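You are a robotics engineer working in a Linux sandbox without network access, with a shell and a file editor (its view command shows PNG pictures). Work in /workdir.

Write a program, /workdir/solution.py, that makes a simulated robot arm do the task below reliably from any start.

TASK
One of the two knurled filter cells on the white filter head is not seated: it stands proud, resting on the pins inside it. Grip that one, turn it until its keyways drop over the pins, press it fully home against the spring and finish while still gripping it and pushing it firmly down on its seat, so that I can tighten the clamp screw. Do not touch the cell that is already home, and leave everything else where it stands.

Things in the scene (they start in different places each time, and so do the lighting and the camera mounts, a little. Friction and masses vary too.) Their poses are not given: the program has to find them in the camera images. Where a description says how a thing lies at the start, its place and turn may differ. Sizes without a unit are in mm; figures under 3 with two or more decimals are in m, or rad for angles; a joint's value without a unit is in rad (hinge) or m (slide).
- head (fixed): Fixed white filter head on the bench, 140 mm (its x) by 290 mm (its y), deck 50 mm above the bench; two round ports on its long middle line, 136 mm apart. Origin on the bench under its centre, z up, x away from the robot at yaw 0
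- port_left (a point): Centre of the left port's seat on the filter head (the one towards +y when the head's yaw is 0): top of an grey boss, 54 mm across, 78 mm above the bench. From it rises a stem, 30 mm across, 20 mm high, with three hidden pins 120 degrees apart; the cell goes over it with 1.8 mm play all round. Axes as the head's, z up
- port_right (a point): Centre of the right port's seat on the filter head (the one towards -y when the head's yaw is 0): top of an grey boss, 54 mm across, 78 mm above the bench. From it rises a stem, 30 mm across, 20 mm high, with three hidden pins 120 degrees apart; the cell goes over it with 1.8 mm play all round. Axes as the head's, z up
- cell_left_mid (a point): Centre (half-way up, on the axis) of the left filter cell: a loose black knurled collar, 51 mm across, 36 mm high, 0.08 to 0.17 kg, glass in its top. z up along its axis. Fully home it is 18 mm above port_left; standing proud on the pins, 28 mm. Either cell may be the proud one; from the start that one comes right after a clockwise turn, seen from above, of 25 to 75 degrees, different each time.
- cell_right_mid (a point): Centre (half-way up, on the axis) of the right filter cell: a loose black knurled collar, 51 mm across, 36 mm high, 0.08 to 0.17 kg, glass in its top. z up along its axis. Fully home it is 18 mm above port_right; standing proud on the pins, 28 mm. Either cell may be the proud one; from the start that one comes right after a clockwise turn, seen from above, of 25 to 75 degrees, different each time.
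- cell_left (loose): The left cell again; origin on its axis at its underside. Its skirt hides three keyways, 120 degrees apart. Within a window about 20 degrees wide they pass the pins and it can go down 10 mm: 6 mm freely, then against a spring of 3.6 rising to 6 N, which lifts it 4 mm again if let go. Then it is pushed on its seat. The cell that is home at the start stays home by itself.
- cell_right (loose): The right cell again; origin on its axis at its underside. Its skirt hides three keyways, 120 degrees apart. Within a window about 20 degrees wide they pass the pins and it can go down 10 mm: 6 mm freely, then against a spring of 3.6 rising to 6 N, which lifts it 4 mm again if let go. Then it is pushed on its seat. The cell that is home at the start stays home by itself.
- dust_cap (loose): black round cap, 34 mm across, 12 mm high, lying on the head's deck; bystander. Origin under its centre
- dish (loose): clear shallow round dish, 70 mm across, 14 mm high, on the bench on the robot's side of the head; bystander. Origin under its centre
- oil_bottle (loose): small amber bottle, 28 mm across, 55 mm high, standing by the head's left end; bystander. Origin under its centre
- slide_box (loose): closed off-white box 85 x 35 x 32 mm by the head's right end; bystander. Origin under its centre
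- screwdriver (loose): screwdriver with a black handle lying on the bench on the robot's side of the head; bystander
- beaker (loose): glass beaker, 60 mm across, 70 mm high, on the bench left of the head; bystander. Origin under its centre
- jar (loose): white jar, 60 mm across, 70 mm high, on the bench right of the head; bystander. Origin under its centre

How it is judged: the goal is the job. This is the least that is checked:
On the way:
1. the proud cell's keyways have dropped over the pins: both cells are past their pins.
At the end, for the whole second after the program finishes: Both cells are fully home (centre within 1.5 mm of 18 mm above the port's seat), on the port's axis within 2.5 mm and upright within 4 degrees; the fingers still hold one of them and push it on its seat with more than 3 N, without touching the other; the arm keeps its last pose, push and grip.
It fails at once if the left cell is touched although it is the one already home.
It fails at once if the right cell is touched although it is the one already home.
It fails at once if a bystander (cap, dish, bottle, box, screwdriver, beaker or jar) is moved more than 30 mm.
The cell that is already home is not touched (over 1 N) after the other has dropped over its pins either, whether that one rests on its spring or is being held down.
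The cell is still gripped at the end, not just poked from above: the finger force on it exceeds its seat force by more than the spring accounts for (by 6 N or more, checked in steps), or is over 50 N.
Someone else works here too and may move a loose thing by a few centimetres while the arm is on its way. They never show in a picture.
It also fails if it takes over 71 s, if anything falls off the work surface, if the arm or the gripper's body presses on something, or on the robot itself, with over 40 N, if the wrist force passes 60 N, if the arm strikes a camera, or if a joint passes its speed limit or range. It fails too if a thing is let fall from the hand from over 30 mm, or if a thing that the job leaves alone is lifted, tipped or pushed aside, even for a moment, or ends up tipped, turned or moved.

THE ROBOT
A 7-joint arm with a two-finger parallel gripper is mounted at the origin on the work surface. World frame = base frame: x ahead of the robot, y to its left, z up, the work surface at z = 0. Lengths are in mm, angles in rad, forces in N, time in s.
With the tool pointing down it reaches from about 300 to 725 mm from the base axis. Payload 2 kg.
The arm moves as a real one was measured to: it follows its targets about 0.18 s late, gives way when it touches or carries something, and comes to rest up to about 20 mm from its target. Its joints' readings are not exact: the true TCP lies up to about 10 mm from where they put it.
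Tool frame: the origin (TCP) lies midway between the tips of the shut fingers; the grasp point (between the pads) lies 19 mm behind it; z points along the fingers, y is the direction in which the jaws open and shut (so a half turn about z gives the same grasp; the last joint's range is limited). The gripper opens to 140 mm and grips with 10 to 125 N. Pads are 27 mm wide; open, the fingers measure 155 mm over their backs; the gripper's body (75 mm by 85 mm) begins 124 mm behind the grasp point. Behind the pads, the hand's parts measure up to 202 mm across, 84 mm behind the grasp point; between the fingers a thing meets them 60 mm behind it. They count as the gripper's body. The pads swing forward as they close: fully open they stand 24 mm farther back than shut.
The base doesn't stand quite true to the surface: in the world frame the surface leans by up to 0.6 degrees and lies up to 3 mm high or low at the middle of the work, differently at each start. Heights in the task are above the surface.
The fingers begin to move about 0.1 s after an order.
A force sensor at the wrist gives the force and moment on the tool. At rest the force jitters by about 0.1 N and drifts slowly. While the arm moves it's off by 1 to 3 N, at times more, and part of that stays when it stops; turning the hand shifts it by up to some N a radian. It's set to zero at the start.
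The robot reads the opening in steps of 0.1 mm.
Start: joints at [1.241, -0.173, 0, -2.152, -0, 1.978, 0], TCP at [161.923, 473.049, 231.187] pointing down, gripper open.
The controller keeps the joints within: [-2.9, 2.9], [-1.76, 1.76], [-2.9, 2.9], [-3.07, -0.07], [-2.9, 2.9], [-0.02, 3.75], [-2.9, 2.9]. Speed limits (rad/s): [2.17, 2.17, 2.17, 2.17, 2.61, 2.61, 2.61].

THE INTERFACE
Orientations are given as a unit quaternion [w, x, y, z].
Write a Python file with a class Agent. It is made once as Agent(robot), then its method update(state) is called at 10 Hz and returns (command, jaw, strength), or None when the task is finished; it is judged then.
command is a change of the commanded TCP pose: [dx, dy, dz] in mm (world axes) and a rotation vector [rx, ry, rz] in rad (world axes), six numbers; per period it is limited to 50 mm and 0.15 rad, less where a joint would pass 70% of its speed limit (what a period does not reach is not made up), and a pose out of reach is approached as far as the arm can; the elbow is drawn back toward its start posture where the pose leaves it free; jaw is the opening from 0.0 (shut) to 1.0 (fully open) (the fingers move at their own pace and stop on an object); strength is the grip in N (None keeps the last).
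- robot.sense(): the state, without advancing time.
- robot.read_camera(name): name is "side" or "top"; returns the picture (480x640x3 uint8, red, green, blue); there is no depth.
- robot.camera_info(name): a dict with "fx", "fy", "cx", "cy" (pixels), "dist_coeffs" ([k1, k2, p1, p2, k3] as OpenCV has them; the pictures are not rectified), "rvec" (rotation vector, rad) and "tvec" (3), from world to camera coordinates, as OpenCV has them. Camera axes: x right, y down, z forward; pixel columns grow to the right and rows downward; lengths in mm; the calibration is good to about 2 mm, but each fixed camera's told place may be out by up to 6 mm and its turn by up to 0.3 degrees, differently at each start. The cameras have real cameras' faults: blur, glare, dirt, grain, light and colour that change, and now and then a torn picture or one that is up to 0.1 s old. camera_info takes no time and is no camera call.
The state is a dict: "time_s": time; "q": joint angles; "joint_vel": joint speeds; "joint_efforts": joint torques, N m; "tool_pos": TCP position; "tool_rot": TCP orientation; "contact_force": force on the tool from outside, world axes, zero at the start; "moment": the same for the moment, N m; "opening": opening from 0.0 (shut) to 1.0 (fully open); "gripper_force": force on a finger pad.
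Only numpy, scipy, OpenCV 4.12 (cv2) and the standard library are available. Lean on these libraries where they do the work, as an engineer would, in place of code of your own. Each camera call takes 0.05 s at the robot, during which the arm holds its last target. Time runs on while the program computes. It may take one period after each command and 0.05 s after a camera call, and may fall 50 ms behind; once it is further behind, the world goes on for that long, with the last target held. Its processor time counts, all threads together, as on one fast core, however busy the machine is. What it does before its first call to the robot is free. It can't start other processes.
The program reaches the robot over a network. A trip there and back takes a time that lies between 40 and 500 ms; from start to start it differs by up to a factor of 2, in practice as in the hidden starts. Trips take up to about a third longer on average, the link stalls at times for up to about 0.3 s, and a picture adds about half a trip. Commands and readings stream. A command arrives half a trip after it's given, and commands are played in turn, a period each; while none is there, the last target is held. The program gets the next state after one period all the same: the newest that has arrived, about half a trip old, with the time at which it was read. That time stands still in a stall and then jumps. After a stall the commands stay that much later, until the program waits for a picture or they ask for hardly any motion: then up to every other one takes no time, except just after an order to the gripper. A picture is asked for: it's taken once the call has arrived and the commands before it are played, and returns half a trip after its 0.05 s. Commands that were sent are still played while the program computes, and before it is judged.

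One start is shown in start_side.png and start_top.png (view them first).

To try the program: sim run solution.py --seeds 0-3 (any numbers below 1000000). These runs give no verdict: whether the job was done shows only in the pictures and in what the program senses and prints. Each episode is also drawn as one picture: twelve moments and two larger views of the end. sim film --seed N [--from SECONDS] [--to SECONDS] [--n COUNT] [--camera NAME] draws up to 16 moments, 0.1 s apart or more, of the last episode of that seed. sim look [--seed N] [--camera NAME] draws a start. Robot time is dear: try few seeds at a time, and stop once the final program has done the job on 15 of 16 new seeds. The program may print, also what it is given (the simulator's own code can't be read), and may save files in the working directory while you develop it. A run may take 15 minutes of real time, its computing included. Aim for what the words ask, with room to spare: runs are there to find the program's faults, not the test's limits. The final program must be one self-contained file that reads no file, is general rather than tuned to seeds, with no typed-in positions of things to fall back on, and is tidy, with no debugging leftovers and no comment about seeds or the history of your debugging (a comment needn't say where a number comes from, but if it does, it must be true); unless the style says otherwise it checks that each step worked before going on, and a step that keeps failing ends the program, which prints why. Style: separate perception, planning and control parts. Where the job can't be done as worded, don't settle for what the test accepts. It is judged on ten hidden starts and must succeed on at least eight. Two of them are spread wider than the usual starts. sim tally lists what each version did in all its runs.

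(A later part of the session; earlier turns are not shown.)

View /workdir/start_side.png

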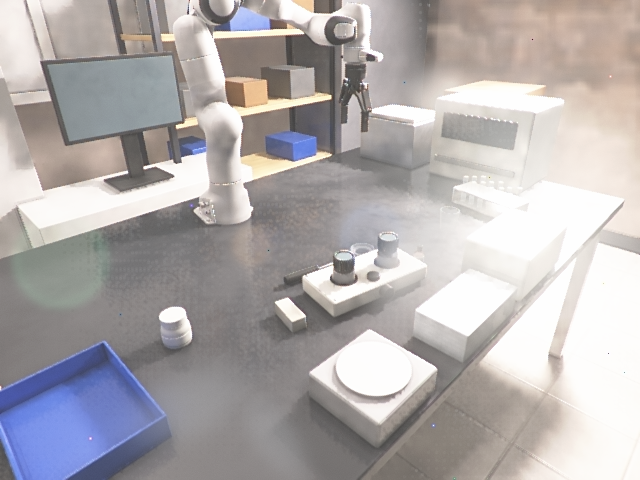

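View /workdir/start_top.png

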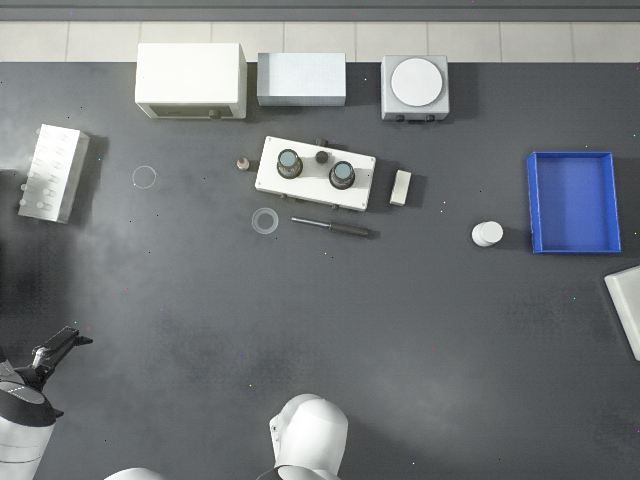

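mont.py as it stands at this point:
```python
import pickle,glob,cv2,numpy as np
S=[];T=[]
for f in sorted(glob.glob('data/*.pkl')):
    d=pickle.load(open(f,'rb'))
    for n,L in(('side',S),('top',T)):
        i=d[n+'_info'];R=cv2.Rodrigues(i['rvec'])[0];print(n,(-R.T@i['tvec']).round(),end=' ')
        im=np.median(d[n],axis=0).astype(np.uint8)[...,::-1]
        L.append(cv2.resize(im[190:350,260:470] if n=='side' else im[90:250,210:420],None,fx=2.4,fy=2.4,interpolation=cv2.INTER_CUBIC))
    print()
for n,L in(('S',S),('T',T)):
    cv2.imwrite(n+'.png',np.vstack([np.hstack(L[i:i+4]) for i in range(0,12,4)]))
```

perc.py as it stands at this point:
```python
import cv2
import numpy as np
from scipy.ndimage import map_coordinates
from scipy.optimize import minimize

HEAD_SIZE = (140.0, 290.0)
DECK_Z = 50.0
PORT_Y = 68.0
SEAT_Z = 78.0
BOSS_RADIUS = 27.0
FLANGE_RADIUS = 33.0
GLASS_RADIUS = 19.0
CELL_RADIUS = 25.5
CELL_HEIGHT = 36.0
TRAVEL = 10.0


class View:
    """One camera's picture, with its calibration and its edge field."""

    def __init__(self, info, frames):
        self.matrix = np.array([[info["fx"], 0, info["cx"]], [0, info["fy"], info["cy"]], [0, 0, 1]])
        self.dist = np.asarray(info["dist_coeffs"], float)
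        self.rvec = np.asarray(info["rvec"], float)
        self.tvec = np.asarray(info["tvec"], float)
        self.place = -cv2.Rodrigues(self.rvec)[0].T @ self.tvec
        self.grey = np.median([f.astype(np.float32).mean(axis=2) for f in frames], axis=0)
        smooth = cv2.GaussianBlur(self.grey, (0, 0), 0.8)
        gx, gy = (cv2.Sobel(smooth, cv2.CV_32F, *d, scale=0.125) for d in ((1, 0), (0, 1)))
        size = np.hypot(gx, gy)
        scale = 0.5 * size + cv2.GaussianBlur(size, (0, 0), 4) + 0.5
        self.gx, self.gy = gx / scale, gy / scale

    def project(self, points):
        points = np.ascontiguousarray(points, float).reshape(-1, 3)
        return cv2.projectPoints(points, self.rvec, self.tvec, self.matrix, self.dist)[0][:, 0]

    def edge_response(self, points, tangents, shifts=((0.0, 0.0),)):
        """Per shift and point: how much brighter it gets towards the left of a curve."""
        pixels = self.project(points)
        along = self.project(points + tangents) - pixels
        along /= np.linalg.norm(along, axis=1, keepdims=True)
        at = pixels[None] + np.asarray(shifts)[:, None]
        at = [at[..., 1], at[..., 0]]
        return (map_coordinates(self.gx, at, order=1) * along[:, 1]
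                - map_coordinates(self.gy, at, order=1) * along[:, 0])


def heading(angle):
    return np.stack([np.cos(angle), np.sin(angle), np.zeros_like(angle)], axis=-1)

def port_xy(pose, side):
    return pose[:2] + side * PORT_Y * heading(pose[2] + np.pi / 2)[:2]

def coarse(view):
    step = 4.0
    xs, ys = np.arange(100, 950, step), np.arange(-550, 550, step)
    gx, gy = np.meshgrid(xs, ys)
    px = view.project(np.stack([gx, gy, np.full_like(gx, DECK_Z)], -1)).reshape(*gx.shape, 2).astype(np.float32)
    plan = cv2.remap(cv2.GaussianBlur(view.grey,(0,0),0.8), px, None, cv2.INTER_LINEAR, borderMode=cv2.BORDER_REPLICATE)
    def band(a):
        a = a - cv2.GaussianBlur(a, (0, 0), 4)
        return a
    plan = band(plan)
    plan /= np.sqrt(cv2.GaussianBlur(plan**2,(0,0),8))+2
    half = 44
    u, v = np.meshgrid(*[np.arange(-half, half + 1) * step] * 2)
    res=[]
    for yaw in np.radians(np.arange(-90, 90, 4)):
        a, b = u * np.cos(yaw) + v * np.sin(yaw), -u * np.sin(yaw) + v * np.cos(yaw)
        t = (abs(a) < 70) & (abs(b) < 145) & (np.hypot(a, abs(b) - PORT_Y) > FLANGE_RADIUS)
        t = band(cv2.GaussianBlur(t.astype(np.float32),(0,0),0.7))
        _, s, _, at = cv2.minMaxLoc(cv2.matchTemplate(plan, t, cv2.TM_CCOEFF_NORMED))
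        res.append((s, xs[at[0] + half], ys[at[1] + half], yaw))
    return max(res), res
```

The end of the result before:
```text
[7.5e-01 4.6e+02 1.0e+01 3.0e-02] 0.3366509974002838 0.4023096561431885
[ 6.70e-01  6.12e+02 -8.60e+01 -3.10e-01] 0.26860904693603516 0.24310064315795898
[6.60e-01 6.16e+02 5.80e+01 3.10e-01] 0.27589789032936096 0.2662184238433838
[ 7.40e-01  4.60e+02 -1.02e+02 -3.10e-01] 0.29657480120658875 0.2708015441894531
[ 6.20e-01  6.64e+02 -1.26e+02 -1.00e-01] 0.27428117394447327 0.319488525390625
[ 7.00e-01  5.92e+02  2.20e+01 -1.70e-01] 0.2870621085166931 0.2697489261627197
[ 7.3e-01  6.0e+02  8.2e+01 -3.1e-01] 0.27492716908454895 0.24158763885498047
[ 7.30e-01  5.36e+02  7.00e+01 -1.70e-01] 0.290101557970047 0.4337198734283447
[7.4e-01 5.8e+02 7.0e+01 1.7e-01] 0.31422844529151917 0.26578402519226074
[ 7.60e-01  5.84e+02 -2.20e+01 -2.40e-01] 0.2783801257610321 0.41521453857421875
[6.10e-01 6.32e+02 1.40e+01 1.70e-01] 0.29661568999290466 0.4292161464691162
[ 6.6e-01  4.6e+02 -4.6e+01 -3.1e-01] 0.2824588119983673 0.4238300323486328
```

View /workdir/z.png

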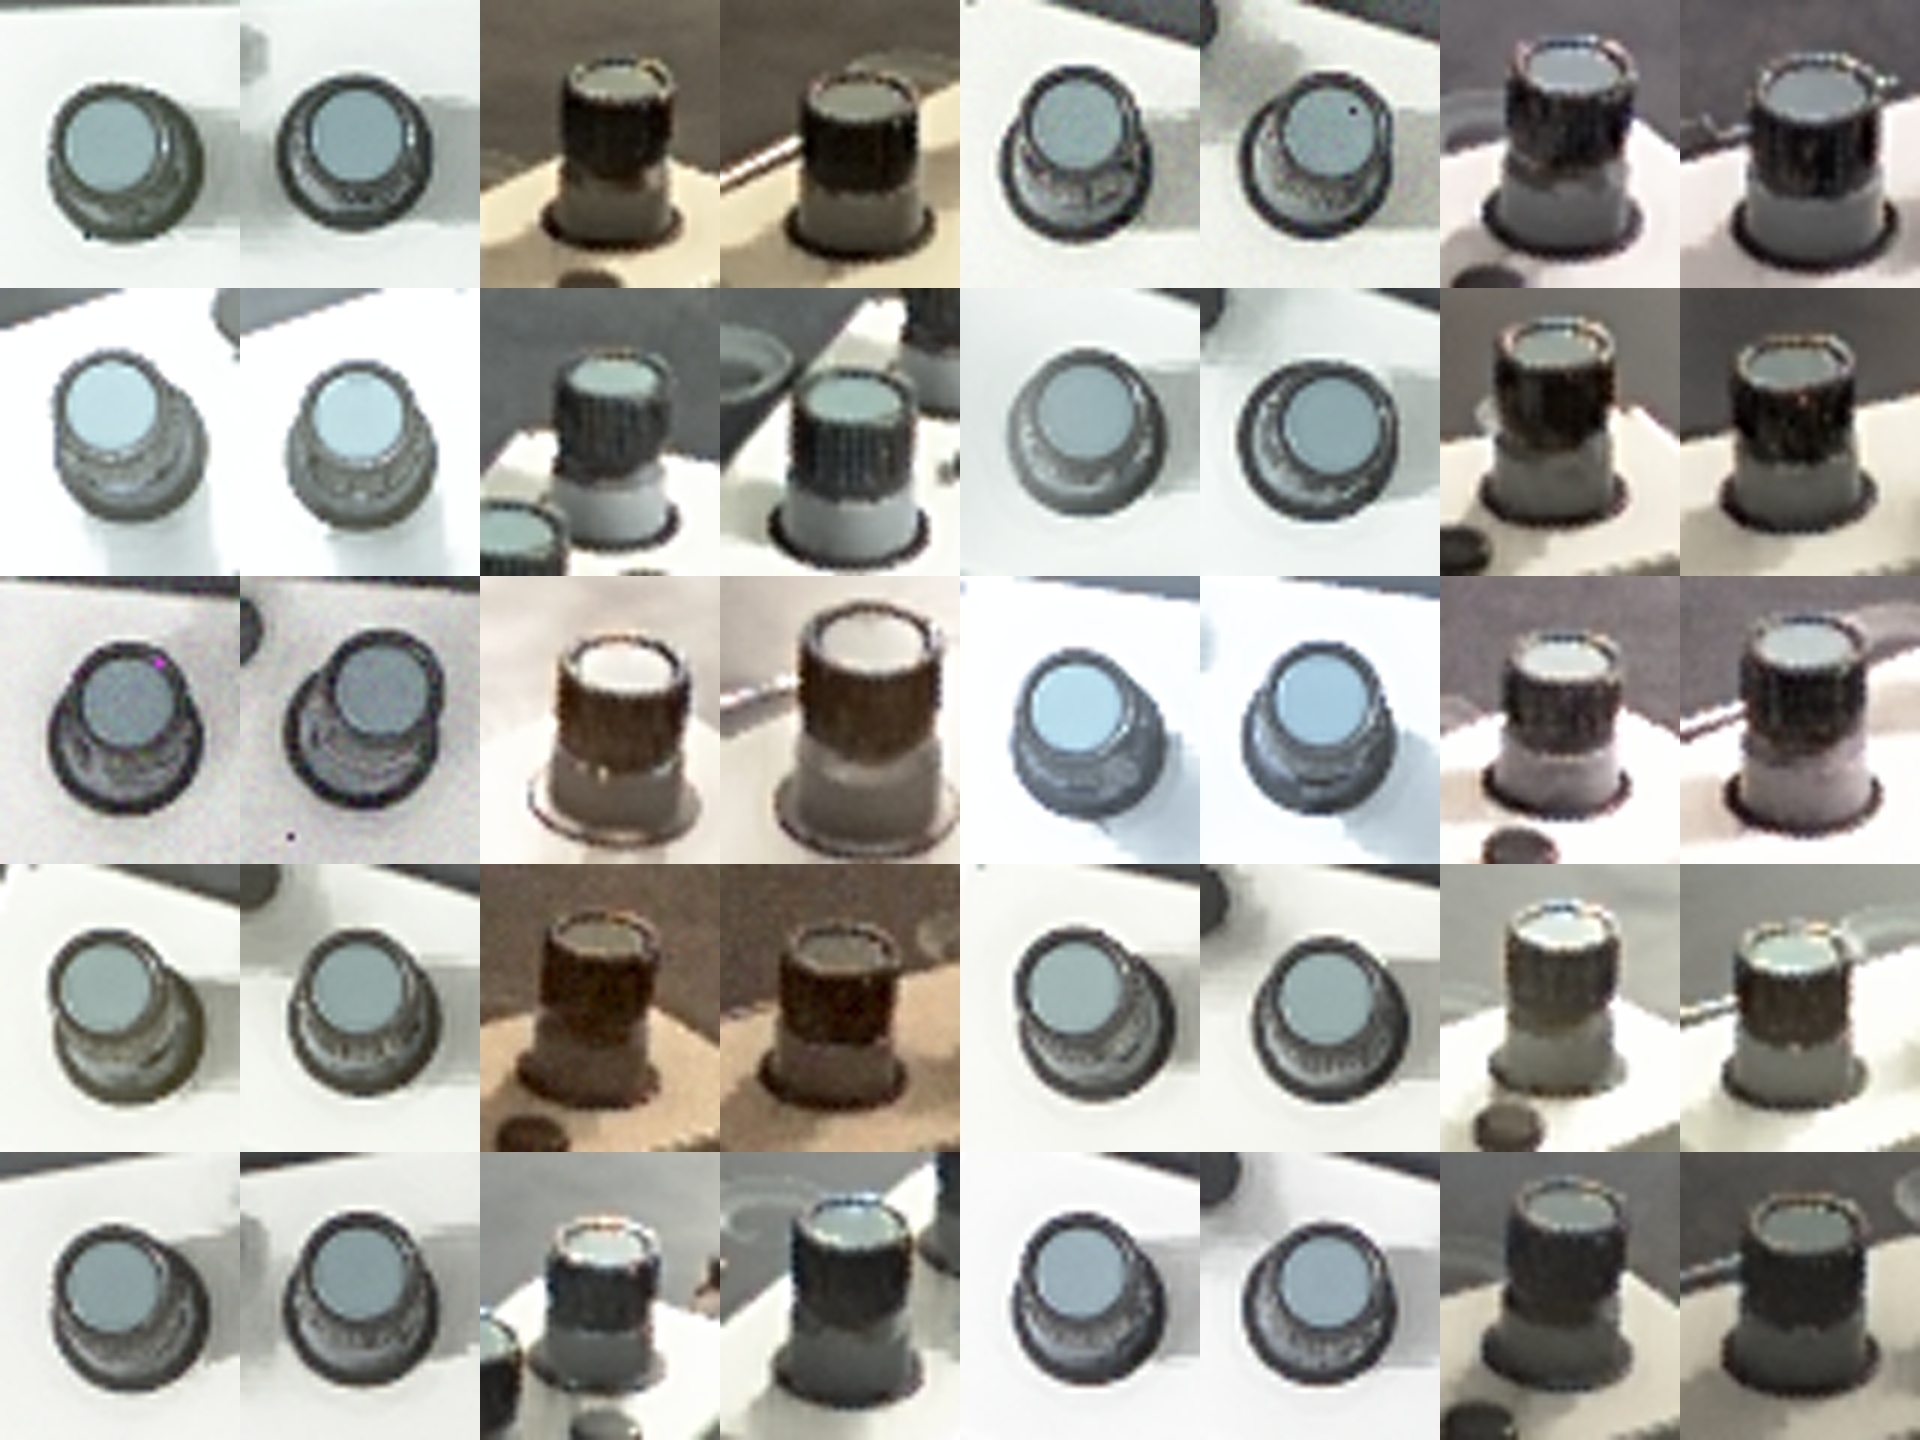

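```bash
cd /workdir; cat >> perc.py <<'E'

def circle(xy, z, radius, start=0.0, span=2 * np.pi, count=40):
    """Points and anticlockwise tangents of a level arc."""
    angle = start + span * (np.arange(count) + 0.5) / count
    return np.array([*xy, z]) + radius * heading(angle), heading(angle + np.pi / 2)

def join(curves):
    return tuple(np.vstack(part) for part in zip(*curves))

def head_edges(pose, view):
    """Edges of the fixed head that this camera sees, with white to their left."""
    curves = []
    for k in range(4):
        out, along = heading(pose[2] + np.pi / 2 * np.array([k, k + 1]))
        middle = np.array([*pose[:2], 0]) + out * HEAD_SIZE[k % 2] / 2
        half = HEAD_SIZE[1 - k % 2] / 2 - 8
        middle[2] = 0 if (view.place - middle) @ out > 0 else DECK_Z
        points = middle + np.arange(-half, half, 5.0)[:, None] * along
        curves.append((points, np.tile(along, (len(points), 1))))
    for side in (1, -1):
        xy = port_xy(pose, side)
        dx, dy = view.place[:2] - xy
        points, tangents = circle(xy, DECK_Z, FLANGE_RADIUS, np.arctan2(dy, dx) - 1.7, 3.4, 60)
        curves.append((points, -tangents))
    return join(curves)

def refine(view,pose):
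    scale=np.array([1,1,0.01])
    def cost(d):
        p=pose+d*scale
        return -view.edge_response(*join([head_edges(p,view)]+[circle(port_xy(p,s),SEAT_Z+CELL_HEIGHT+TRAVEL/2,GLASS_RADIUS) for s in (1,-1)])).mean()
    r=minimize(cost,np.zeros(3),method='Nelder-Mead',options=dict(initial_simplex=np.vstack([np.zeros(3),2*np.eye(3)]),xatol=0.05,fatol=1e-3))
    return pose+r.x*scale,-r.fun

def grid(r,step):
    a=np.arange(-r,r+step/2,step)
    return np.stack(np.meshgrid(a,a),-1).reshape(-1,2)

def heights(view,pose):
    shifts=grid(10,0.5)
    sc=view.edge_response(*head_edges(pose,view),shifts).mean(1)
    shift=shifts[sc.argmax()]
    res=[]
    hs=np.arange(-10,20.1,0.5)
    for s in (1,-1):
        sh=shift+np.array([[u,0] for u in np.arange(-1.5,1.6,.5)])
        res.append([view.edge_response(*circle(port_xy(pose,s),SEAT_Z+CELL_HEIGHT+h,GLASS_RADIUS),sh).mean(1).max() for h in hs])
    return shift,sc.max(),hs,np.array(res)
E
cat > t2.py <<'E'
import pickle,glob,time
from perc import *
np.set_printoptions(suppress=True,precision=2,linewidth=200)
out=[]
for f in sorted(glob.glob('data/*.pkl')):
    d=pickle.load(open(f,'rb'))
    t=time.time();top=View(d['top_info'],d['top']);side=View(d['side_info'],d['side'])
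    b,res=coarse(top)
    pose,q=refine(top,np.array(b[1:]))
    shift,sc,hs,r=heights(side,pose)
    print(pose,round(q,2),shift,round(sc,2),hs[r.argmax(1)],r.max(1),r[:,20],r[:,40],round(time.time()-t,2))
    row=[]
    for v,n,sh in((top,'top',0),(side,'side',shift)):
        c=v.project([*pose[:2],60])[0].round().astype(int)-[70,50]
        im=cv2.resize(np.median(d[n],axis=0).astype(np.uint8)[c[1]:c[1]+100,c[0]:c[0]+140,::-1],None,fx=3.5,fy=3.5,interpolation=cv2.INTER_CUBIC)
        P=join([head_edges(pose,v)]+[circle(port_xy(pose,s),114+h,19,count=16) for s,h in zip((1,-1),hs[r.argmax(1)])])[0]
        for p in ((v.project(P)+sh-c+.5)*3.5-.5).round().astype(int): im[p[1]:p[1]+2,p[0]:p[0]+2]=(0,0,255)
        row.append(im)
    out.append(np.hstack(row))
cv2.imwrite('z.png',np.vstack([np.hstack(out[i:i+2]) for i in range(0,8,2)]))
E
python3 t2.py
```

View /workdir/z.png

```text
[458.69  11.63   0.05] 1.0 [-2.  1.] 0.44 [ 5.5 -5. ] [0.66 0.59] [0.31 0.22] [ 0.34 -0.08] 0.69
[611.8  -85.15  -0.3 ] 0.98 [2.  0.5] 0.57 [ 7. -5.] [0.91 0.88] [0.31 0.34] [0.69 0.29] 0.72
[616.76  59.55   0.31] 1.01 [0.5 3. ] 0.74 [ 7.  -5.5] [1.03 0.85] [0.38 0.13] [0.85 0.09] 0.69
[ 462.37 -102.71   -0.34] 1.05 [-1.5 -2. ] 0.67 [ 7.5 -4. ] [0.8  0.86] [0.14 0.6 ] [0.64 0.09] 0.76
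[ 666.61 -128.23   -0.08] 0.98 [3.  0.5] 0.38 [-2.5  8. ] [0.97 0.94] [0.73 0.2 ] [-0.11  0.78] 0.74
[592.13  21.84  -0.15] 0.98 [ 0.  -0.5] 0.51 [-2.  6.] [1.   0.97] [0.94 0.44] [0.15 0.59] 0.72
[601.05  82.07  -0.3 ] 0.98 [-1.  -0.5] 0.58 [ 6.  -4.5] [0.88 0.87] [0.28 0.45] [0.53 0.1 ] 0.75
[536.31  67.09  -0.2 ] 1.02 [ 0.  -1.5] 0.53 [ 7.  -4.5] [0.92 0.87] [0.16 0.51] [0.67 0.1 ] 0.78
[580.87  69.23   0.21] 0.95 [-1.  0.] 0.5 [-5.5  6. ] [0.83 0.8 ] [0.34 0.32] [0.21 0.31] 0.77
[585.51 -22.86  -0.25] 1.03 [ 0. -2.] 0.57 [ 7.5 -3. ] [0.94 0.9 ] [0.22 0.72] [0.79 0.21] 0.69
[635.35  14.3    0.2 ] 1.01 [-3.5 -0.5] 0.55 [-4.  6.] [0.91 0.85] [0.71 0.36] [-0.05  0.45] 0.71
[459.77 -44.5   -0.32] 1.07 [1.5 1. ] 0.65 [-2.  8.] [0.92 0.95] [0.81 0.2 ] [0.2  0.86] 0.69
```

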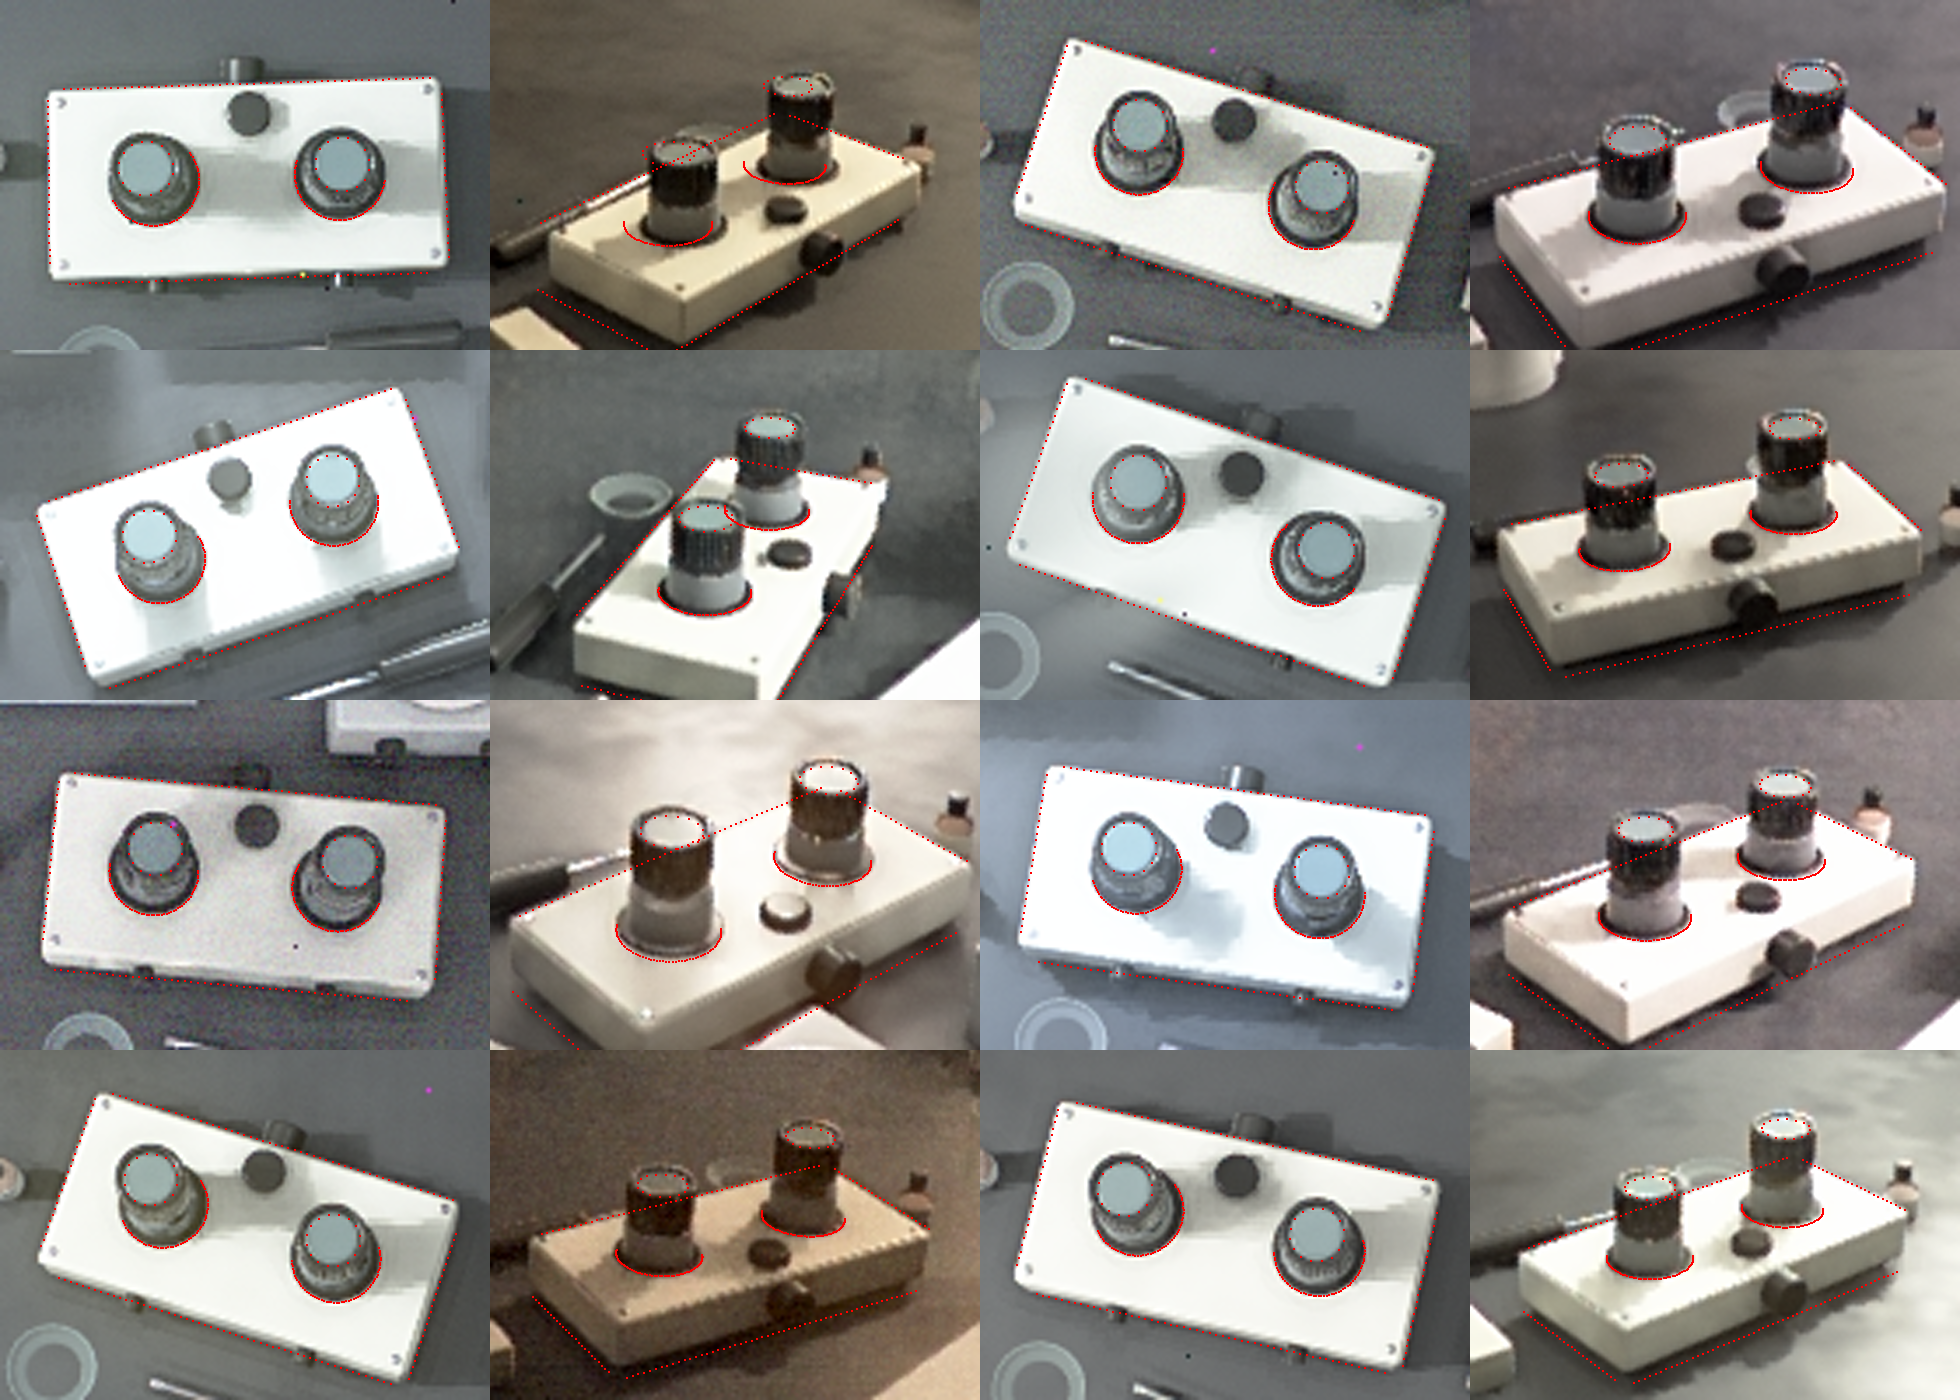

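```bash
cd /workdir; sed -i 's/middle\[2\] = 0 if/middle[2] = FOOT if/; s/^TRAVEL = 10.0/TRAVEL = 10.0\nFOOT=7.0/' perc.py
cat > t3.py <<'E'
import pickle,glob,perc
from perc import *
np.set_printoptions(suppress=True,precision=2,linewidth=200)
D=[]
for f in sorted(glob.glob('data/*.pkl')):
    d=pickle.load(open(f,'rb'));top=View(d['top_info'],d['top']);side=View(d['side_info'],d['side'])
    pose,q=refine(top,np.array(coarse(top)[0][1:]));D.append((top,side,pose))
for name,vals in (('FOOT',(4,6,8,10)),('FLANGE_RADIUS',(31,32,33,34,35)),('GLASS_RADIUS',(18,19,20,21))):
    best=[]
    for v in vals:
        setattr(perc,name,v);R=[heights(s,p) for t,s,p in D]
        a=(np.mean([refine(t,p)[1] for t,s,p in D]),np.mean([r[1] for r in R]),np.mean([r[3].max(1) for r in R]));print(name,v,np.array(a));best.append((sum(a),v))
    setattr(perc,name,max(best)[1])
for t,s,p in D:
    sh,sc,hs,r=heights(s,p);print(sh,round(sc,2),hs[r.argmax(1)],r.max(1))
E
python3 t3.py
cat > armtest.py <<'E'
import numpy as np,pickle
from scipy.spatial.transform import Rotation as Ro
class Agent:
    def __init__(s,r): s.r=r; s.g=s.run(); s.log=[]
    def update(s,st):
        s.st=st
        c=next(s.g,None)
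        s.log.append((st,c))
        if c is None: pickle.dump(s.log,open('/workdir/arm.pkl','wb'))
        return c
    def run(s):
        def mv(d,n,j=0.6):
            for _ in range(n): yield (np.array(d,float)/n,j,20)
        z=[0]*6
        yield from mv([200,-450,0,0,0,-1.2],25); yield from mv(z,15)
        yield from mv([0,0,-10,0,0,0],10); yield from mv(z,8)
        yield from mv([0,0,10,0,0,0],10); yield from mv(z,8)
        yield from mv([10,0,0,0,0,0],10); yield from mv(z,8)
        yield from mv([-10,0,0,0,0,0],10); yield from mv(z,8)
        yield from mv([0,10,0,0,0,0],10); yield from mv(z,8)
        yield from mv([0,-10,0,0,0,0],10); yield from mv(z,8)
        yield from mv([0,0,0,0,0,1.57],15); yield from mv(z,10)
        yield from mv([0,0,0,0,0,-1.57],15); yield from mv(z,10)
        yield from mv([-40,0,-170,0,0,0],20,0.2); yield from mv(z,10,0.2)
        for _ in range(100):
            if s.st['contact_force'][2]>15: break
            yield from mv([0,0,-1,0,0,0],1,0.2)
        yield from mv(z,10,0.2)
        yield from mv([0,0,25,0,0,0],25,0.2)
E
sim run armtest.py --seeds 1
cat > showarm.py <<'E'
import pickle,numpy as np
from scipy.spatial.transform import Rotation as Ro
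np.set_printoptions(suppress=True,precision=1,linewidth=200,floatmode='fixed')
L=pickle.load(open('arm.pkl','rb'));c=L[0][0]['tool_pos'].copy()
for i,(s,u) in enumerate(L[:-1]):
    R=Ro.from_quat(s['tool_rot'],scalar_first=True).as_matrix()
    if i%2==0: print(i,'%.2f'%s['time_s'],c,s['tool_pos'],s['contact_force'],'%.1f'%np.degrees(np.arctan2(R[1,0],R[0,0])),np.degrees(R[:2,2]),'%.1f'%(s['opening']*140))
    c=c+u[0][:3]
E
python3 showarm.py
```

```text
FOOT 4 [1.02 0.65 0.9 ]
FOOT 6 [1.03 0.73 0.9 ]
FOOT 8 [1.03 0.8  0.9 ]
FOOT 10 [1.04 0.85 0.9 ]
FLANGE_RADIUS 31 [0.97 0.82 0.9 ]
FLANGE_RADIUS 32 [1.02 0.84 0.9 ]
FLANGE_RADIUS 33 [1.04 0.85 0.9 ]
FLANGE_RADIUS 34 [1.04 0.84 0.9 ]
FLANGE_RADIUS 35 [1.02 0.83 0.9 ]
GLASS_RADIUS 18 [1.06 0.85 0.9 ]
GLASS_RADIUS 19 [1.04 0.85 0.9 ]
GLASS_RADIUS 20 [0.99 0.85 0.87]
GLASS_RADIUS 21 [0.93 0.85 0.81]
[2. 2.] 0.73 [ 7. -4.] [0.9  0.85]
[1.5 0.5] 0.89 [ 7.5 -5.5] [0.92 0.87]
[1.  3.5] 0.95 [ 8.5 -4. ] [1.03 0.85]
[-2. -2.] 0.97 [ 7.5 -4. ] [0.79 0.84]
[3. 0.] 0.66 [-3.5  7. ] [0.99 0.95]
[ 0.  -0.5] 0.87 [-2.  6.] [0.99 0.97]
[-1.5 -0.5] 0.87 [ 6.5 -4. ] [0.89 0.87]
[-0.5 -1.5] 0.82 [ 7.  -4.5] [0.91 0.87]
[0. 0.] 0.75 [-5.  6.] [0.84 0.78]
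[ 0. -2.] 0.86 [ 7.5 -3. ] [0.94 0.89]
[-3.5 -0.5] 0.85 [-4.   5.5] [0.92 0.87]
[1. 1.] 0.95 [-2.  8.] [0.92 0.95]
seed 1: ran (35.09 s)
  peaks (forces smoothed over 0.04 s; joint_speed as a share of its limit): {'wrist_N': 21.32, 'joint_speed': 0.38}
seed 1 drawn, picture: /workdir/pics/film_13_1.png
1 run
0 0.00 [161.7 472.4 230.0] [161.7 472.4 230.0] [0.0 0.0 0.0] 71.1 [-0.0 -0.1] 140.0
2 0.12 [177.7 436.4 230.0] [161.7 472.4 230.0] [ 0.1  0.0 -0.0] 71.1 [-0.0 -0.1] 140.0
4 0.33 [193.7 400.4 230.0] [165.9 466.4 227.2] [-0.9  1.5  0.1] 69.9 [-0.2 -0.4] 107.3
6 0.51 [209.7 364.4 230.0] [182.5 440.0 224.1] [-0.1  1.3  0.4] 65.6 [-0.7 -0.8] 83.9
8 0.72 [225.7 328.4 230.0] [202.4 401.3 226.5] [-0.0 -0.0 -1.2] 59.5 [-1.0 -0.2] 83.9
10 0.92 [241.7 292.4 230.0] [217.7 366.2 227.6] [-0.6  0.2 -0.3] 54.3 [-0.9  0.0] 83.9
12 1.12 [257.7 256.4 230.0] [233.7 329.2 227.4] [-0.7 -0.2 -0.3] 48.8 [-0.8  0.1] 83.9
14 1.31 [273.7 220.4 230.0] [249.3 294.0 227.3] [-0.4  0.3  0.8] 43.6 [-0.8  0.1] 83.9
16 1.52 [289.7 184.4 230.0] [265.6 256.9 227.4] [-0.1 -0.3  0.2] 38.1 [-0.8  0.1] 83.9
18 1.72 [305.7 148.4 230.0] [282.0 220.2 227.5] [-0.7 -0.2 -0.3] 32.6 [-0.7  0.2] 83.9
20 1.92 [321.7 112.4 230.0] [298.3 183.4 227.6] [-0.1  0.1  0.7] 27.1 [-0.6  0.3] 83.9
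22 2.12 [337.7  76.4 230.0] [314.4 146.9 227.6] [-0.6  0.4 -0.3] 21.6 [-0.5  0.4] 83.9
24 2.32 [353.7  40.4 230.0] [329.3 110.2 226.9] [0.5 0.4 0.5] 15.9 [-0.4  0.5] 83.9
26 2.52 [361.7  22.4 230.0] [339.6  73.2 225.3] [-0.4  0.4  0.8] 10.3 [-0.5  0.6] 83.9
28 2.73 [361.7  22.4 230.0] [348.6  37.1 226.4] [ 0.2 -2.2  0.5] 4.6 [-0.3  1.0] 83.9
30 2.92 [361.7  22.4 230.0] [352.7  24.5 227.3] [-0.5 -0.5  0.1] 2.5 [-0.2  0.9] 83.9
32 3.12 [361.7  22.4 230.0] [353.7  23.4 226.6] [-0.3  0.2  0.0] 2.5 [-0.1  0.2] 83.9
34 3.32 [361.7  22.4 230.0] [354.1  22.1 226.6] [-0.5  0.2 -0.0] 2.1 [-0.1 -0.3] 83.9
36 3.52 [361.7  22.4 230.0] [354.1  21.8 226.9] [-0.6  0.3  0.1] 1.7 [-0.0 -0.4] 83.9
38 3.73 [361.7  22.4 230.0] [354.1  21.7 227.1] [-0.3  0.3 -0.2] 1.7 [-0.0 -0.4] 83.9
40 3.92 [361.7  22.4 230.0] [354.1  21.6 227.2] [-0.5  0.4 -0.1] 1.6 [-0.1 -0.4] 83.9
42 4.12 [361.7  22.4 228.0] [354.1  21.5 227.2] [-0.4  0.4 -0.0] 1.6 [-0.1 -0.5] 83.9
44 4.32 [361.7  22.4 226.0] [354.3  21.5 227.1] [-0.4  0.3 -0.1] 1.6 [-0.1 -0.5] 83.9
46 4.52 [361.7  22.4 224.0] [355.0  21.4 226.3] [-0.4  0.2 -0.0] 1.6 [-0.1 -0.5] 83.9
48 4.72 [361.7  22.4 222.0] [355.7  21.3 225.1] [-0.5  0.1 -0.1] 1.6 [-0.1 -0.5] 83.9
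50 4.91 [361.7  22.4 220.0] [356.4  21.3 224.1] [-0.5  0.1  0.1] 1.6 [-0.2 -0.6] 83.9
52 5.12 [361.7  22.4 220.0] [357.1  21.3 223.0] [-0.4  0.0  0.3] 1.6 [-0.2 -0.6] 83.9
54 5.32 [361.7  22.4 220.0] [357.5  21.2 222.0] [-0.5  0.2  0.3] 1.6 [-0.3 -0.6] 83.9
56 5.52 [361.7  22.4 220.0] [357.5  21.2 221.9] [-0.4  0.1  0.3] 1.6 [-0.3 -0.6] 83.9
58 5.72 [361.7  22.4 220.0] [357.5  21.2 222.1] [-0.6  0.2  0.2] 1.6 [-0.3 -0.6] 83.9
60 5.92 [361.7  22.4 222.0] [357.4  21.2 222.1] [-0.5  0.0  0.2] 1.6 [-0.3 -0.6] 83.9
62 6.12 [361.7  22.4 224.0] [357.4  21.2 222.2] [-0.5  0.2  0.2] 1.6 [-0.3 -0.6] 83.9
64 6.32 [361.7  22.4 226.0] [357.4  21.3 222.3] [-0.6  0.1  0.1] 1.6 [-0.3 -0.6] 83.9
66 6.52 [361.7  22.4 228.0] [357.3  21.3 222.4] [-0.6  0.1  0.2] 1.6 [-0.3 -0.6] 83.9
68 6.72 [361.7  22.4 230.0] [357.3  21.3 222.5] [-0.5  0.1  0.3] 1.6 [-0.3 -0.6] 83.9
70 6.92 [361.7  22.4 230.0] [357.5  21.3 222.8] [-0.6  0.2  0.0] 1.6 [-0.2 -0.6] 83.9
72 7.12 [361.7  22.4 230.0] [358.2  21.4 223.8] [-0.6  0.2  0.2] 1.6 [-0.1 -0.6] 83.9
74 7.33 [361.7  22.4 230.0] [358.4  21.4 224.0] [-0.5 -0.0  0.1] 1.6 [-0.1 -0.6] 83.9
76 7.53 [361.7  22.4 230.0] [358.4  21.4 224.0] [-0.5  0.1 -0.0] 1.6 [-0.1 -0.6] 83.9
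78 7.72 [363.7  22.4 230.0] [358.4  21.4 224.1] [-0.5  0.0  0.1] 1.6 [-0.1 -0.6] 83.9
80 7.92 [365.7  22.4 230.0] [358.5  21.3 224.2] [-0.6 -0.1  0.1] 1.6 [-0.1 -0.6] 83.9
82 8.12 [367.7  22.4 230.0] [359.1  21.3 225.0] [-0.5  0.1  0.2] 1.6 [ 0.0 -0.6] 83.9
84 8.32 [369.7  22.4 230.0] [359.9  21.2 225.9] [-0.6 -0.0  0.1] 1.6 [ 0.1 -0.6] 83.9
86 8.53 [371.7  22.4 230.0] [360.9  21.1 226.6] [-0.6  0.1 -0.0] 1.6 [ 0.2 -0.6] 83.9
88 8.72 [371.7  22.4 230.0] [362.2  21.1 226.7] [-0.5  0.1 -0.0] 1.6 [ 0.1 -0.6] 83.9
90 8.93 [371.7  22.4 230.0] [363.5  21.0 226.6] [-0.7  0.1  0.0] 1.6 [ 0.0 -0.6] 83.9
92 9.12 [371.7  22.4 230.0] [363.8  21.0 226.5] [-0.5  0.1  0.0] 1.6 [-0.0 -0.6] 83.9
94 9.32 [371.7  22.4 230.0] [363.8  21.0 226.5] [-0.6  0.1 -0.0] 1.6 [-0.0 -0.7] 83.9
96 9.53 [369.7  22.4 230.0] [363.8  21.0 226.5] [-0.6  0.0  0.0] 1.6 [-0.0 -0.7] 83.9
98 9.72 [367.7  22.4 230.0] [363.8  21.1 226.6] [-0.5  0.0  0.0] 1.6 [-0.0 -0.7] 83.9
100 9.93 [365.7  22.4 230.0] [363.8  21.2 226.6] [-0.6  0.1  0.1] 1.6 [-0.0 -0.7] 83.9
102 10.12 [363.7  22.4 230.0] [363.8  21.3 226.6] [-0.6  0.0 -0.0] 1.6 [-0.0 -0.7] 83.9
104 10.32 [361.7  22.4 230.0] [363.8  21.4 226.6] [-0.5 -0.0  0.1] 1.6 [-0.0 -0.7] 83.9
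106 10.53 [361.7  22.4 230.0] [363.7  21.5 226.6] [-0.6  0.0  0.1] 1.6 [-0.0 -0.7] 83.9
108 10.72 [361.7  22.4 230.0] [363.7  21.6 226.6] [-0.6  0.0  0.0] 1.6 [-0.0 -0.7] 83.9
110 10.93 [361.7  22.4 230.0] [363.7  21.6 226.6] [-0.5  0.0  0.0] 1.6 [-0.0 -0.7] 83.9
112 11.12 [361.7  22.4 230.0] [363.7  21.6 226.6] [-0.5  0.0  0.1] 1.6 [-0.0 -0.7] 83.9
114 11.32 [361.7  24.4 230.0] [363.7  21.6 226.6] [-0.4  0.0  0.1] 1.6 [-0.0 -0.7] 83.9
116 11.53 [361.7  26.4 230.0] [363.7  22.2 226.6] [-0.4 -0.2 -0.1] 1.6 [-0.0 -0.6] 83.9
118 11.72 [361.7  28.4 230.0] [363.6  23.9 226.6] [-0.4 -0.3  0.0] 1.7 [-0.0 -0.6] 83.9
120 11.92 [361.7  30.4 230.0] [363.4  25.6 226.6] [-0.4 -0.0  0.0] 1.9 [-0.0 -0.6] 83.9
122 12.12 [361.7  32.4 230.0] [363.3  27.2 226.7] [-0.3 -0.1 -0.1] 2.0 [-0.0 -0.6] 83.9
124 12.32 [361.7  32.4 230.0] [363.2  28.8 226.7] [-0.2 -0.2  0.0] 2.1 [-0.0 -0.6] 83.9
126 12.52 [361.7  32.4 230.0] [363.1  29.7 226.7] [-0.5  0.1  0.3] 2.2 [-0.0 -0.6] 83.9
128 12.72 [361.7  32.4 230.0] [363.1  29.8 226.7] [-0.5 -0.1  0.2] 2.2 [-0.0 -0.6] 83.9
130 12.93 [361.7  32.4 230.0] [363.1  29.8 226.6] [-0.5 -0.1  0.2] 2.2 [-0.0 -0.6] 83.9
132 13.12 [361.7  30.4 230.0] [363.1  29.8 226.7] [-0.4  0.0  0.3] 2.2 [-0.0 -0.6] 83.9
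134 13.32 [361.7  28.4 230.0] [363.1  29.8 226.7] [-0.4 -0.0  0.2] 2.2 [-0.0 -0.6] 83.9
136 13.52 [361.7  26.4 230.0] [363.1  29.8 226.7] [-0.5  0.0  0.2] 2.2 [-0.0 -0.6] 83.9
138 13.72 [361.7  24.4 230.0] [363.1  29.3 226.7] [-0.4  0.0  0.0] 2.2 [-0.0 -0.6] 83.9
140 13.92 [361.7  22.4 230.0] [363.2  28.0 226.7] [-0.5  0.2 -0.0] 2.0 [-0.0 -0.6] 83.9
142 14.12 [361.7  22.4 230.0] [363.3  26.6 226.7] [-0.3  0.1 -0.0] 1.7 [-0.0 -0.6] 83.9
144 14.32 [361.7  22.4 230.0] [363.4  25.5 226.7] [-0.4  0.2  0.1] 1.6 [-0.0 -0.5] 83.9
146 14.52 [361.7  22.4 230.0] [363.4  25.4 226.7] [-0.5  0.2 -0.0] 1.6 [-0.0 -0.5] 83.9
148 14.72 [361.7  22.4 230.0] [363.4  25.4 226.6] [-0.5  0.1  0.0] 1.6 [-0.0 -0.5] 83.9
150 14.92 [361.7  22.4 230.0] [363.4  25.3 226.7] [-0.5  0.3 -0.0] 1.6 [-0.0 -0.5] 83.9
152 15.12 [361.7  22.4 230.0] [363.5  24.8 226.6] [-0.7  0.1 -0.0] 5.3 [-0.0 -0.4] 83.9
154 15.32 [361.7  22.4 230.0] [363.4  25.5 226.5] [-0.3  0.3 -0.6] 15.6 [-0.1  0.2] 83.9
156 15.52 [361.7  22.4 230.0] [363.3  26.4 226.1] [-0.4  0.5  0.2] 27.4 [-0.2  0.4] 83.9
158 15.72 [361.7  22.4 230.0] [363.3  26.8 225.5] [-0.3  0.2 -0.3] 39.3 [-0.2  0.4] 83.9
160 15.93 [361.7  22.4 230.0] [363.4  26.8 224.7] [0.2 0.1 0.2] 51.8 [-0.3  0.4] 83.9
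162 16.12 [361.7  22.4 230.0] [363.4  26.9 223.9] [-0.4 -0.4 -0.4] 63.3 [-0.4  0.4] 83.9
164 16.32 [361.7  22.4 230.0] [363.7  27.0 223.4] [0.4 0.4 0.2] 75.3 [-0.4  0.4] 83.9
166 16.52 [361.7  22.4 230.0] [364.0  27.3 223.4] [-0.2  0.1 -0.3] 87.1 [-0.3  0.4] 83.9
168 16.72 [361.7  22.4 230.0] [364.0  27.4 223.4] [-0.0  0.1  0.1] 90.4 [-0.3  0.5] 83.9
170 16.92 [361.7  22.4 230.0] [364.0  27.5 223.5] [0.2 0.1 0.1] 91.1 [-0.3  0.5] 83.9
172 17.12 [361.7  22.4 230.0] [364.2  26.2 223.9] [ 0.1  0.2 -0.0] 91.4 [-0.2  0.1] 83.9
174 17.32 [361.7  22.4 230.0] [364.6  23.7 224.5] [ 0.2  0.1 -0.2] 91.5 [-0.1 -0.3] 83.9
176 17.52 [361.7  22.4 230.0] [364.6  22.7 225.1] [ 0.3  0.5 -0.1] 91.3 [-0.0 -0.4] 83.9
178 17.72 [361.7  22.4 230.0] [364.3  21.9 226.3] [ 0.5  0.6 -0.2] 84.4 [ 0.0 -0.0] 83.9
180 17.93 [361.7  22.4 230.0] [364.2  21.8 227.5] [ 0.3  0.4 -0.0] 72.7 [ 0.1 -0.1] 83.9
182 18.12 [361.7  22.4 230.0] [364.1  22.0 228.0] [ 0.4 -0.0  0.2] 61.3 [ 0.2 -0.1] 83.9
184 18.32 [361.7  22.4 230.0] [364.1  21.9 228.2] [0.2 0.3 0.0] 48.9 [ 0.2 -0.2] 83.9
186 18.52 [361.7  22.4 230.0] [364.1  21.7 228.0] [-0.3  0.2  0.4] 37.4 [ 0.2 -0.2] 83.9
188 18.72 [361.7  22.4 230.0] [364.1  21.6 227.5] [-0.3 -0.6  0.0] 25.4 [ 0.1 -0.2] 83.9
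190 18.93 [361.7  22.4 230.0] [364.2  21.5 226.9] [-0.3  0.1  0.2] 12.9 [ 0.1 -0.3] 83.9
192 19.12 [361.7  22.4 230.0] [364.2  20.9 226.4] [-0.6 -0.2 -0.3] 5.2 [ 0.0 -0.4] 83.9
194 19.32 [361.7  22.4 230.0] [364.2  20.9 226.4] [-0.3 -0.1 -0.0] 3.9 [ 0.0 -0.4] 83.9
196 19.52 [361.7  22.4 230.0] [364.2  20.9 226.4] [-0.3 -0.1 -0.1] 3.6 [ 0.0 -0.4] 83.9
198 19.72 [361.7  22.4 230.0] [364.2  20.8 226.4] [-0.5 -0.0  0.1] 3.4 [ 0.0 -0.3] 83.9
200 19.92 [357.7  22.4 213.0] [364.2  21.8 226.7] [-0.4 -0.1  0.1] 3.3 [ 0.0 -0.1] 83.9
202 20.12 [353.7  22.4 196.0] [362.2  23.2 224.6] [-0.4  0.3  0.6] 3.3 [-0.2  0.1] 55.5
204 20.32 [349.7  22.4 179.0] [356.1  23.8 209.7] [-0.1 -0.1  0.1] 3.2 [-0.8  0.3] 28.0
206 20.52 [345.7  22.4 162.0] [351.6  24.2 192.4] [-0.2  0.2  0.4] 3.2 [-0.9  0.4] 28.0
208 20.72 [341.7  22.4 145.0] [347.2  24.4 175.5] [-0.2 -0.2  0.4] 3.2 [-0.8  0.4] 28.0
210 20.92 [337.7  22.4 128.0] [342.7  24.5 159.3] [-0.7 -0.5 -0.2] 3.1 [-0.6  0.5] 28.0
212 21.12 [333.7  22.4 111.0] [338.1  24.5 143.4] [-0.4  0.3  0.0] 3.1 [-0.4  0.5] 28.0
214 21.32 [329.7  22.4  94.0] [333.8  24.5 127.3] [-0.7 -0.2 -0.0] 3.1 [-0.3  0.5] 28.0
216 21.52 [325.7  22.4  77.0] [329.9  24.3 110.4] [-0.6  0.2 -0.2] 3.0 [-0.2  0.5] 28.0
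218 21.72 [321.7  22.4  60.0] [326.0  23.9  93.6] [-0.3 -0.2  0.8] 3.0 [-0.2  0.5] 28.0
220 21.93 [321.7  22.4  60.0] [322.1  23.5  76.1] [-0.5 -0.2 -0.2] 3.0 [-0.1  0.4] 28.0
222 22.12 [321.7  22.4  60.0] [318.0  23.1  63.1] [-0.4  0.1 -0.9] 3.1 [-0.4  0.4] 28.0
224 22.32 [321.7  22.4  60.0] [317.6  23.1  61.6] [-0.3 -0.1  0.2] 3.1 [-0.5  0.4] 28.0
226 22.52 [321.7  22.4  60.0] [317.7  23.1  61.7] [-0.4  0.0  0.2] 3.1 [-0.4  0.4] 28.0
228 22.72 [321.7  22.4  60.0] [317.7  23.1  61.6] [-0.4  0.1  0.2] 3.1 [-0.4  0.4] 28.0
230 22.92 [321.7  22.4  58.0] [317.7  23.1  61.7] [-0.3  0.1  0.2] 3.1 [-0.4  0.4] 28.0
232 23.12 [321.7  22.4  56.0] [318.0  23.1  61.7] [-0.4  0.1  0.0] 3.1 [-0.4  0.4] 28.0
234 23.32 [321.7  22.4  54.0] [318.8  23.1  61.4] [-0.5  0.1  0.3] 3.1 [-0.3  0.4] 28.0
236 23.52 [321.7  22.4  52.0] [318.8  23.1  59.5] [-0.2  0.1  0.0] 3.0 [-0.3  0.4] 28.0
238 23.71 [321.7  22.4  50.0] [318.7  23.0  57.4] [-0.2  0.0  0.0] 3.0 [-0.3  0.4] 28.0
240 23.92 [321.7  22.4  48.0] [318.8  23.0  55.4] [-0.4 -0.1  0.1] 3.0 [-0.3  0.4] 28.0
242 24.12 [321.7  22.4  46.0] [318.8  23.0  53.3] [-0.4 -0.1  0.1] 3.0 [-0.3  0.4] 28.0
244 24.32 [321.7  22.4  44.0] [318.9  23.0  51.4] [-0.3 -0.2  0.2] 3.0 [-0.3  0.4] 28.0
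246 24.51 [321.7  22.4  42.0] [318.9  22.9  49.5] [-0.2  0.1 -0.1] 3.0 [-0.3  0.4] 28.0
248 24.72 [321.7  22.4  40.0] [318.9  22.9  47.4] [-0.3  0.3  0.1] 3.0 [-0.3  0.4] 28.0
250 24.93 [321.7  22.4  38.0] [319.0  22.9  45.4] [-0.3  0.1  0.1] 3.0 [-0.3  0.4] 28.0
252 25.12 [321.7  22.4  36.0] [319.0  22.9  43.5] [-0.2  0.0  0.2] 3.0 [-0.3  0.4] 28.0
254 25.32 [321.7  22.4  34.0] [319.0  22.8  41.4] [-0.2  0.1  0.3] 3.0 [-0.3  0.4] 28.0
256 25.52 [321.7  22.4  32.0] [319.1  22.8  39.4] [-0.3  0.0 -0.0] 3.0 [-0.3  0.4] 28.0
258 25.72 [321.7  22.4  30.0] [319.1  22.8  37.5] [-0.2  0.0 -0.0] 3.0 [-0.3  0.4] 28.0
260 25.92 [321.7  22.4  28.0] [319.2  22.8  35.6] [-0.3  0.2  0.1] 3.0 [-0.3  0.4] 28.0
262 26.12 [321.7  22.4  26.0] [319.2  22.7  33.6] [-0.3 -0.1 -0.0] 3.0 [-0.3  0.4] 28.0
264 26.32 [321.7  22.4  24.0] [319.2  22.7  31.5] [-0.1  0.1  0.1] 3.0 [-0.3  0.4] 28.0
266 26.52 [321.7  22.4  22.0] [319.3  22.7  29.5] [-0.5 -0.1  0.0] 3.0 [-0.3  0.4] 28.0
268 26.73 [321.7  22.4  20.0] [319.3  22.7  27.5] [-0.5 -0.0  0.2] 3.0 [-0.3  0.4] 28.0
270 26.93 [321.7  22.4  18.0] [319.3  22.7  25.6] [-0.3  0.1  0.4] 3.0 [-0.3  0.4] 28.0
272 27.12 [321.7  22.4  16.0] [319.4  22.7  23.6] [-0.4 -0.1  0.3] 3.0 [-0.3  0.4] 28.0
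274 27.32 [321.7  22.4  14.0] [319.4  22.6  21.6] [-0.3 -0.0  0.1] 3.0 [-0.3  0.4] 28.0
276 27.52 [321.7  22.4  12.0] [319.5  22.6  19.6] [-0.4 -0.1  0.1] 3.0 [-0.3  0.4] 28.0
278 27.73 [321.7  22.4  10.0] [319.5  22.6  17.6] [-0.3  0.1  0.1] 3.0 [-0.3  0.4] 28.0
280 27.92 [321.7  22.4   8.0] [319.6  22.6  15.7] [-0.5  0.1  0.1] 3.0 [-0.3  0.4] 28.0
282 28.12 [321.7  22.4   6.0] [319.6  22.6  13.7] [-0.1  0.1  0.3] 3.0 [-0.3  0.4] 28.0
284 28.32 [321.7  22.4   4.0] [319.6  22.6  11.7] [-0.2 -0.1  0.1] 3.0 [-0.3  0.4] 28.0
286 28.52 [321.7  22.4   2.0] [319.7  22.6   9.8] [-0.2 -0.1  0.4] 3.0 [-0.3  0.4] 28.0
288 28.73 [321.7  22.4  -0.0] [319.7  22.6   7.7] [-0.6  0.0  0.1] 3.0 [-0.3  0.4] 28.0
290 28.92 [321.7  22.4  -2.0] [319.8  22.6   5.8] [-0.4  0.0  0.1] 2.9 [-0.3  0.4] 28.0
292 29.12 [321.7  22.4  -4.0] [319.8  22.7   3.7] [-0.2  0.3  0.0] 2.9 [-0.3  0.5] 28.0
294 29.32 [321.7  22.4  -6.0] [319.9  22.6   3.5] [-3.2 -0.1  8.4] 2.8 [-0.3  0.4] 28.0
296 29.52 [321.7  22.4  -8.0] [319.9  22.7   3.5] [-3.3 -0.0  8.4] 2.8 [-0.3  0.4] 28.0
298 29.73 [321.7  22.4 -10.0] [319.9  22.6   3.5] [-4.3 -0.0 10.6] 2.8 [-0.3  0.4] 28.0
300 29.92 [321.7  22.4 -12.0] [320.0  22.6   3.5] [-5.3  0.1 13.4] 2.8 [-0.3  0.4] 28.0
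302 30.12 [321.7  22.4 -14.0] [320.0  22.6   3.5] [-6.5  0.3 16.3] 2.7 [-0.3  0.4] 28.0
304 30.32 [321.7  22.4 -14.0] [320.0  22.6   3.4] [-7.7  0.4 19.2] 2.7 [-0.3  0.4] 28.0
306 30.52 [321.7  22.4 -14.0] [320.0  22.6   3.4] [-7.9  0.3 19.8] 2.7 [-0.2  0.4] 28.0
308 30.72 [321.7  22.4 -14.0] [320.0  22.6   3.4] [-7.8  0.5 19.9] 2.7 [-0.3  0.4] 28.0
310 30.92 [321.7  22.4 -14.0] [320.0  22.6   3.4] [-7.8  0.4 19.9] 2.7 [-0.3  0.4] 28.0
312 31.12 [321.7  22.4 -14.0] [320.0  22.6   3.4] [-7.9  0.4 19.9] 2.7 [-0.3  0.4] 28.0
314 31.32 [321.7  22.4 -12.0] [320.0  22.6   3.4] [-7.9  0.4 19.9] 2.7 [-0.3  0.4] 28.0
316 31.52 [321.7  22.4 -10.0] [320.0  22.6   3.4] [-7.9  0.4 19.9] 2.7 [-0.2  0.4] 28.0
318 31.72 [321.7  22.4  -8.0] [320.0  22.6   3.4] [-7.9  0.2 19.9] 2.7 [-0.2  0.4] 28.0
320 31.92 [321.7  22.4  -6.0] [320.0  22.6   3.4] [-7.9  0.2 20.0] 2.7 [-0.3  0.4] 28.0
322 32.12 [321.7  22.4  -4.0] [320.0  22.6   3.4] [-7.9  0.1 19.9] 2.7 [-0.3  0.4] 28.0
324 32.32 [321.7  22.4  -2.0] [320.0  22.6   3.4] [-7.7  0.0 18.0] 2.7 [-0.2  0.4] 28.0
326 32.52 [321.7  22.4  -0.0] [320.1  22.6   3.5] [-7.4  0.1 16.2] 2.7 [-0.2  0.4] 28.0
328 32.73 [321.7  22.4   2.0] [320.1  22.6   3.5] [-6.9  0.1 14.2] 2.7 [-0.2  0.4] 28.0
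330 32.92 [321.7  22.4   4.0] [320.1  22.7   3.5] [-5.8 -0.0 11.6] 2.7 [-0.2  0.4] 28.0
332 33.12 [321.7  22.4   6.0] [320.0  22.7   3.5] [-4.9  0.1  9.0] 2.7 [-0.2  0.4] 28.0
334 33.33 [321.7  22.4   8.0] [320.0  22.7   3.6] [-3.8  0.0  6.4] 2.7 [-0.2  0.4] 28.0
336 33.52 [321.7  22.4  10.0] [320.0  22.7   3.6] [-2.8  0.0  3.9] 2.7 [-0.2  0.4] 28.0
```

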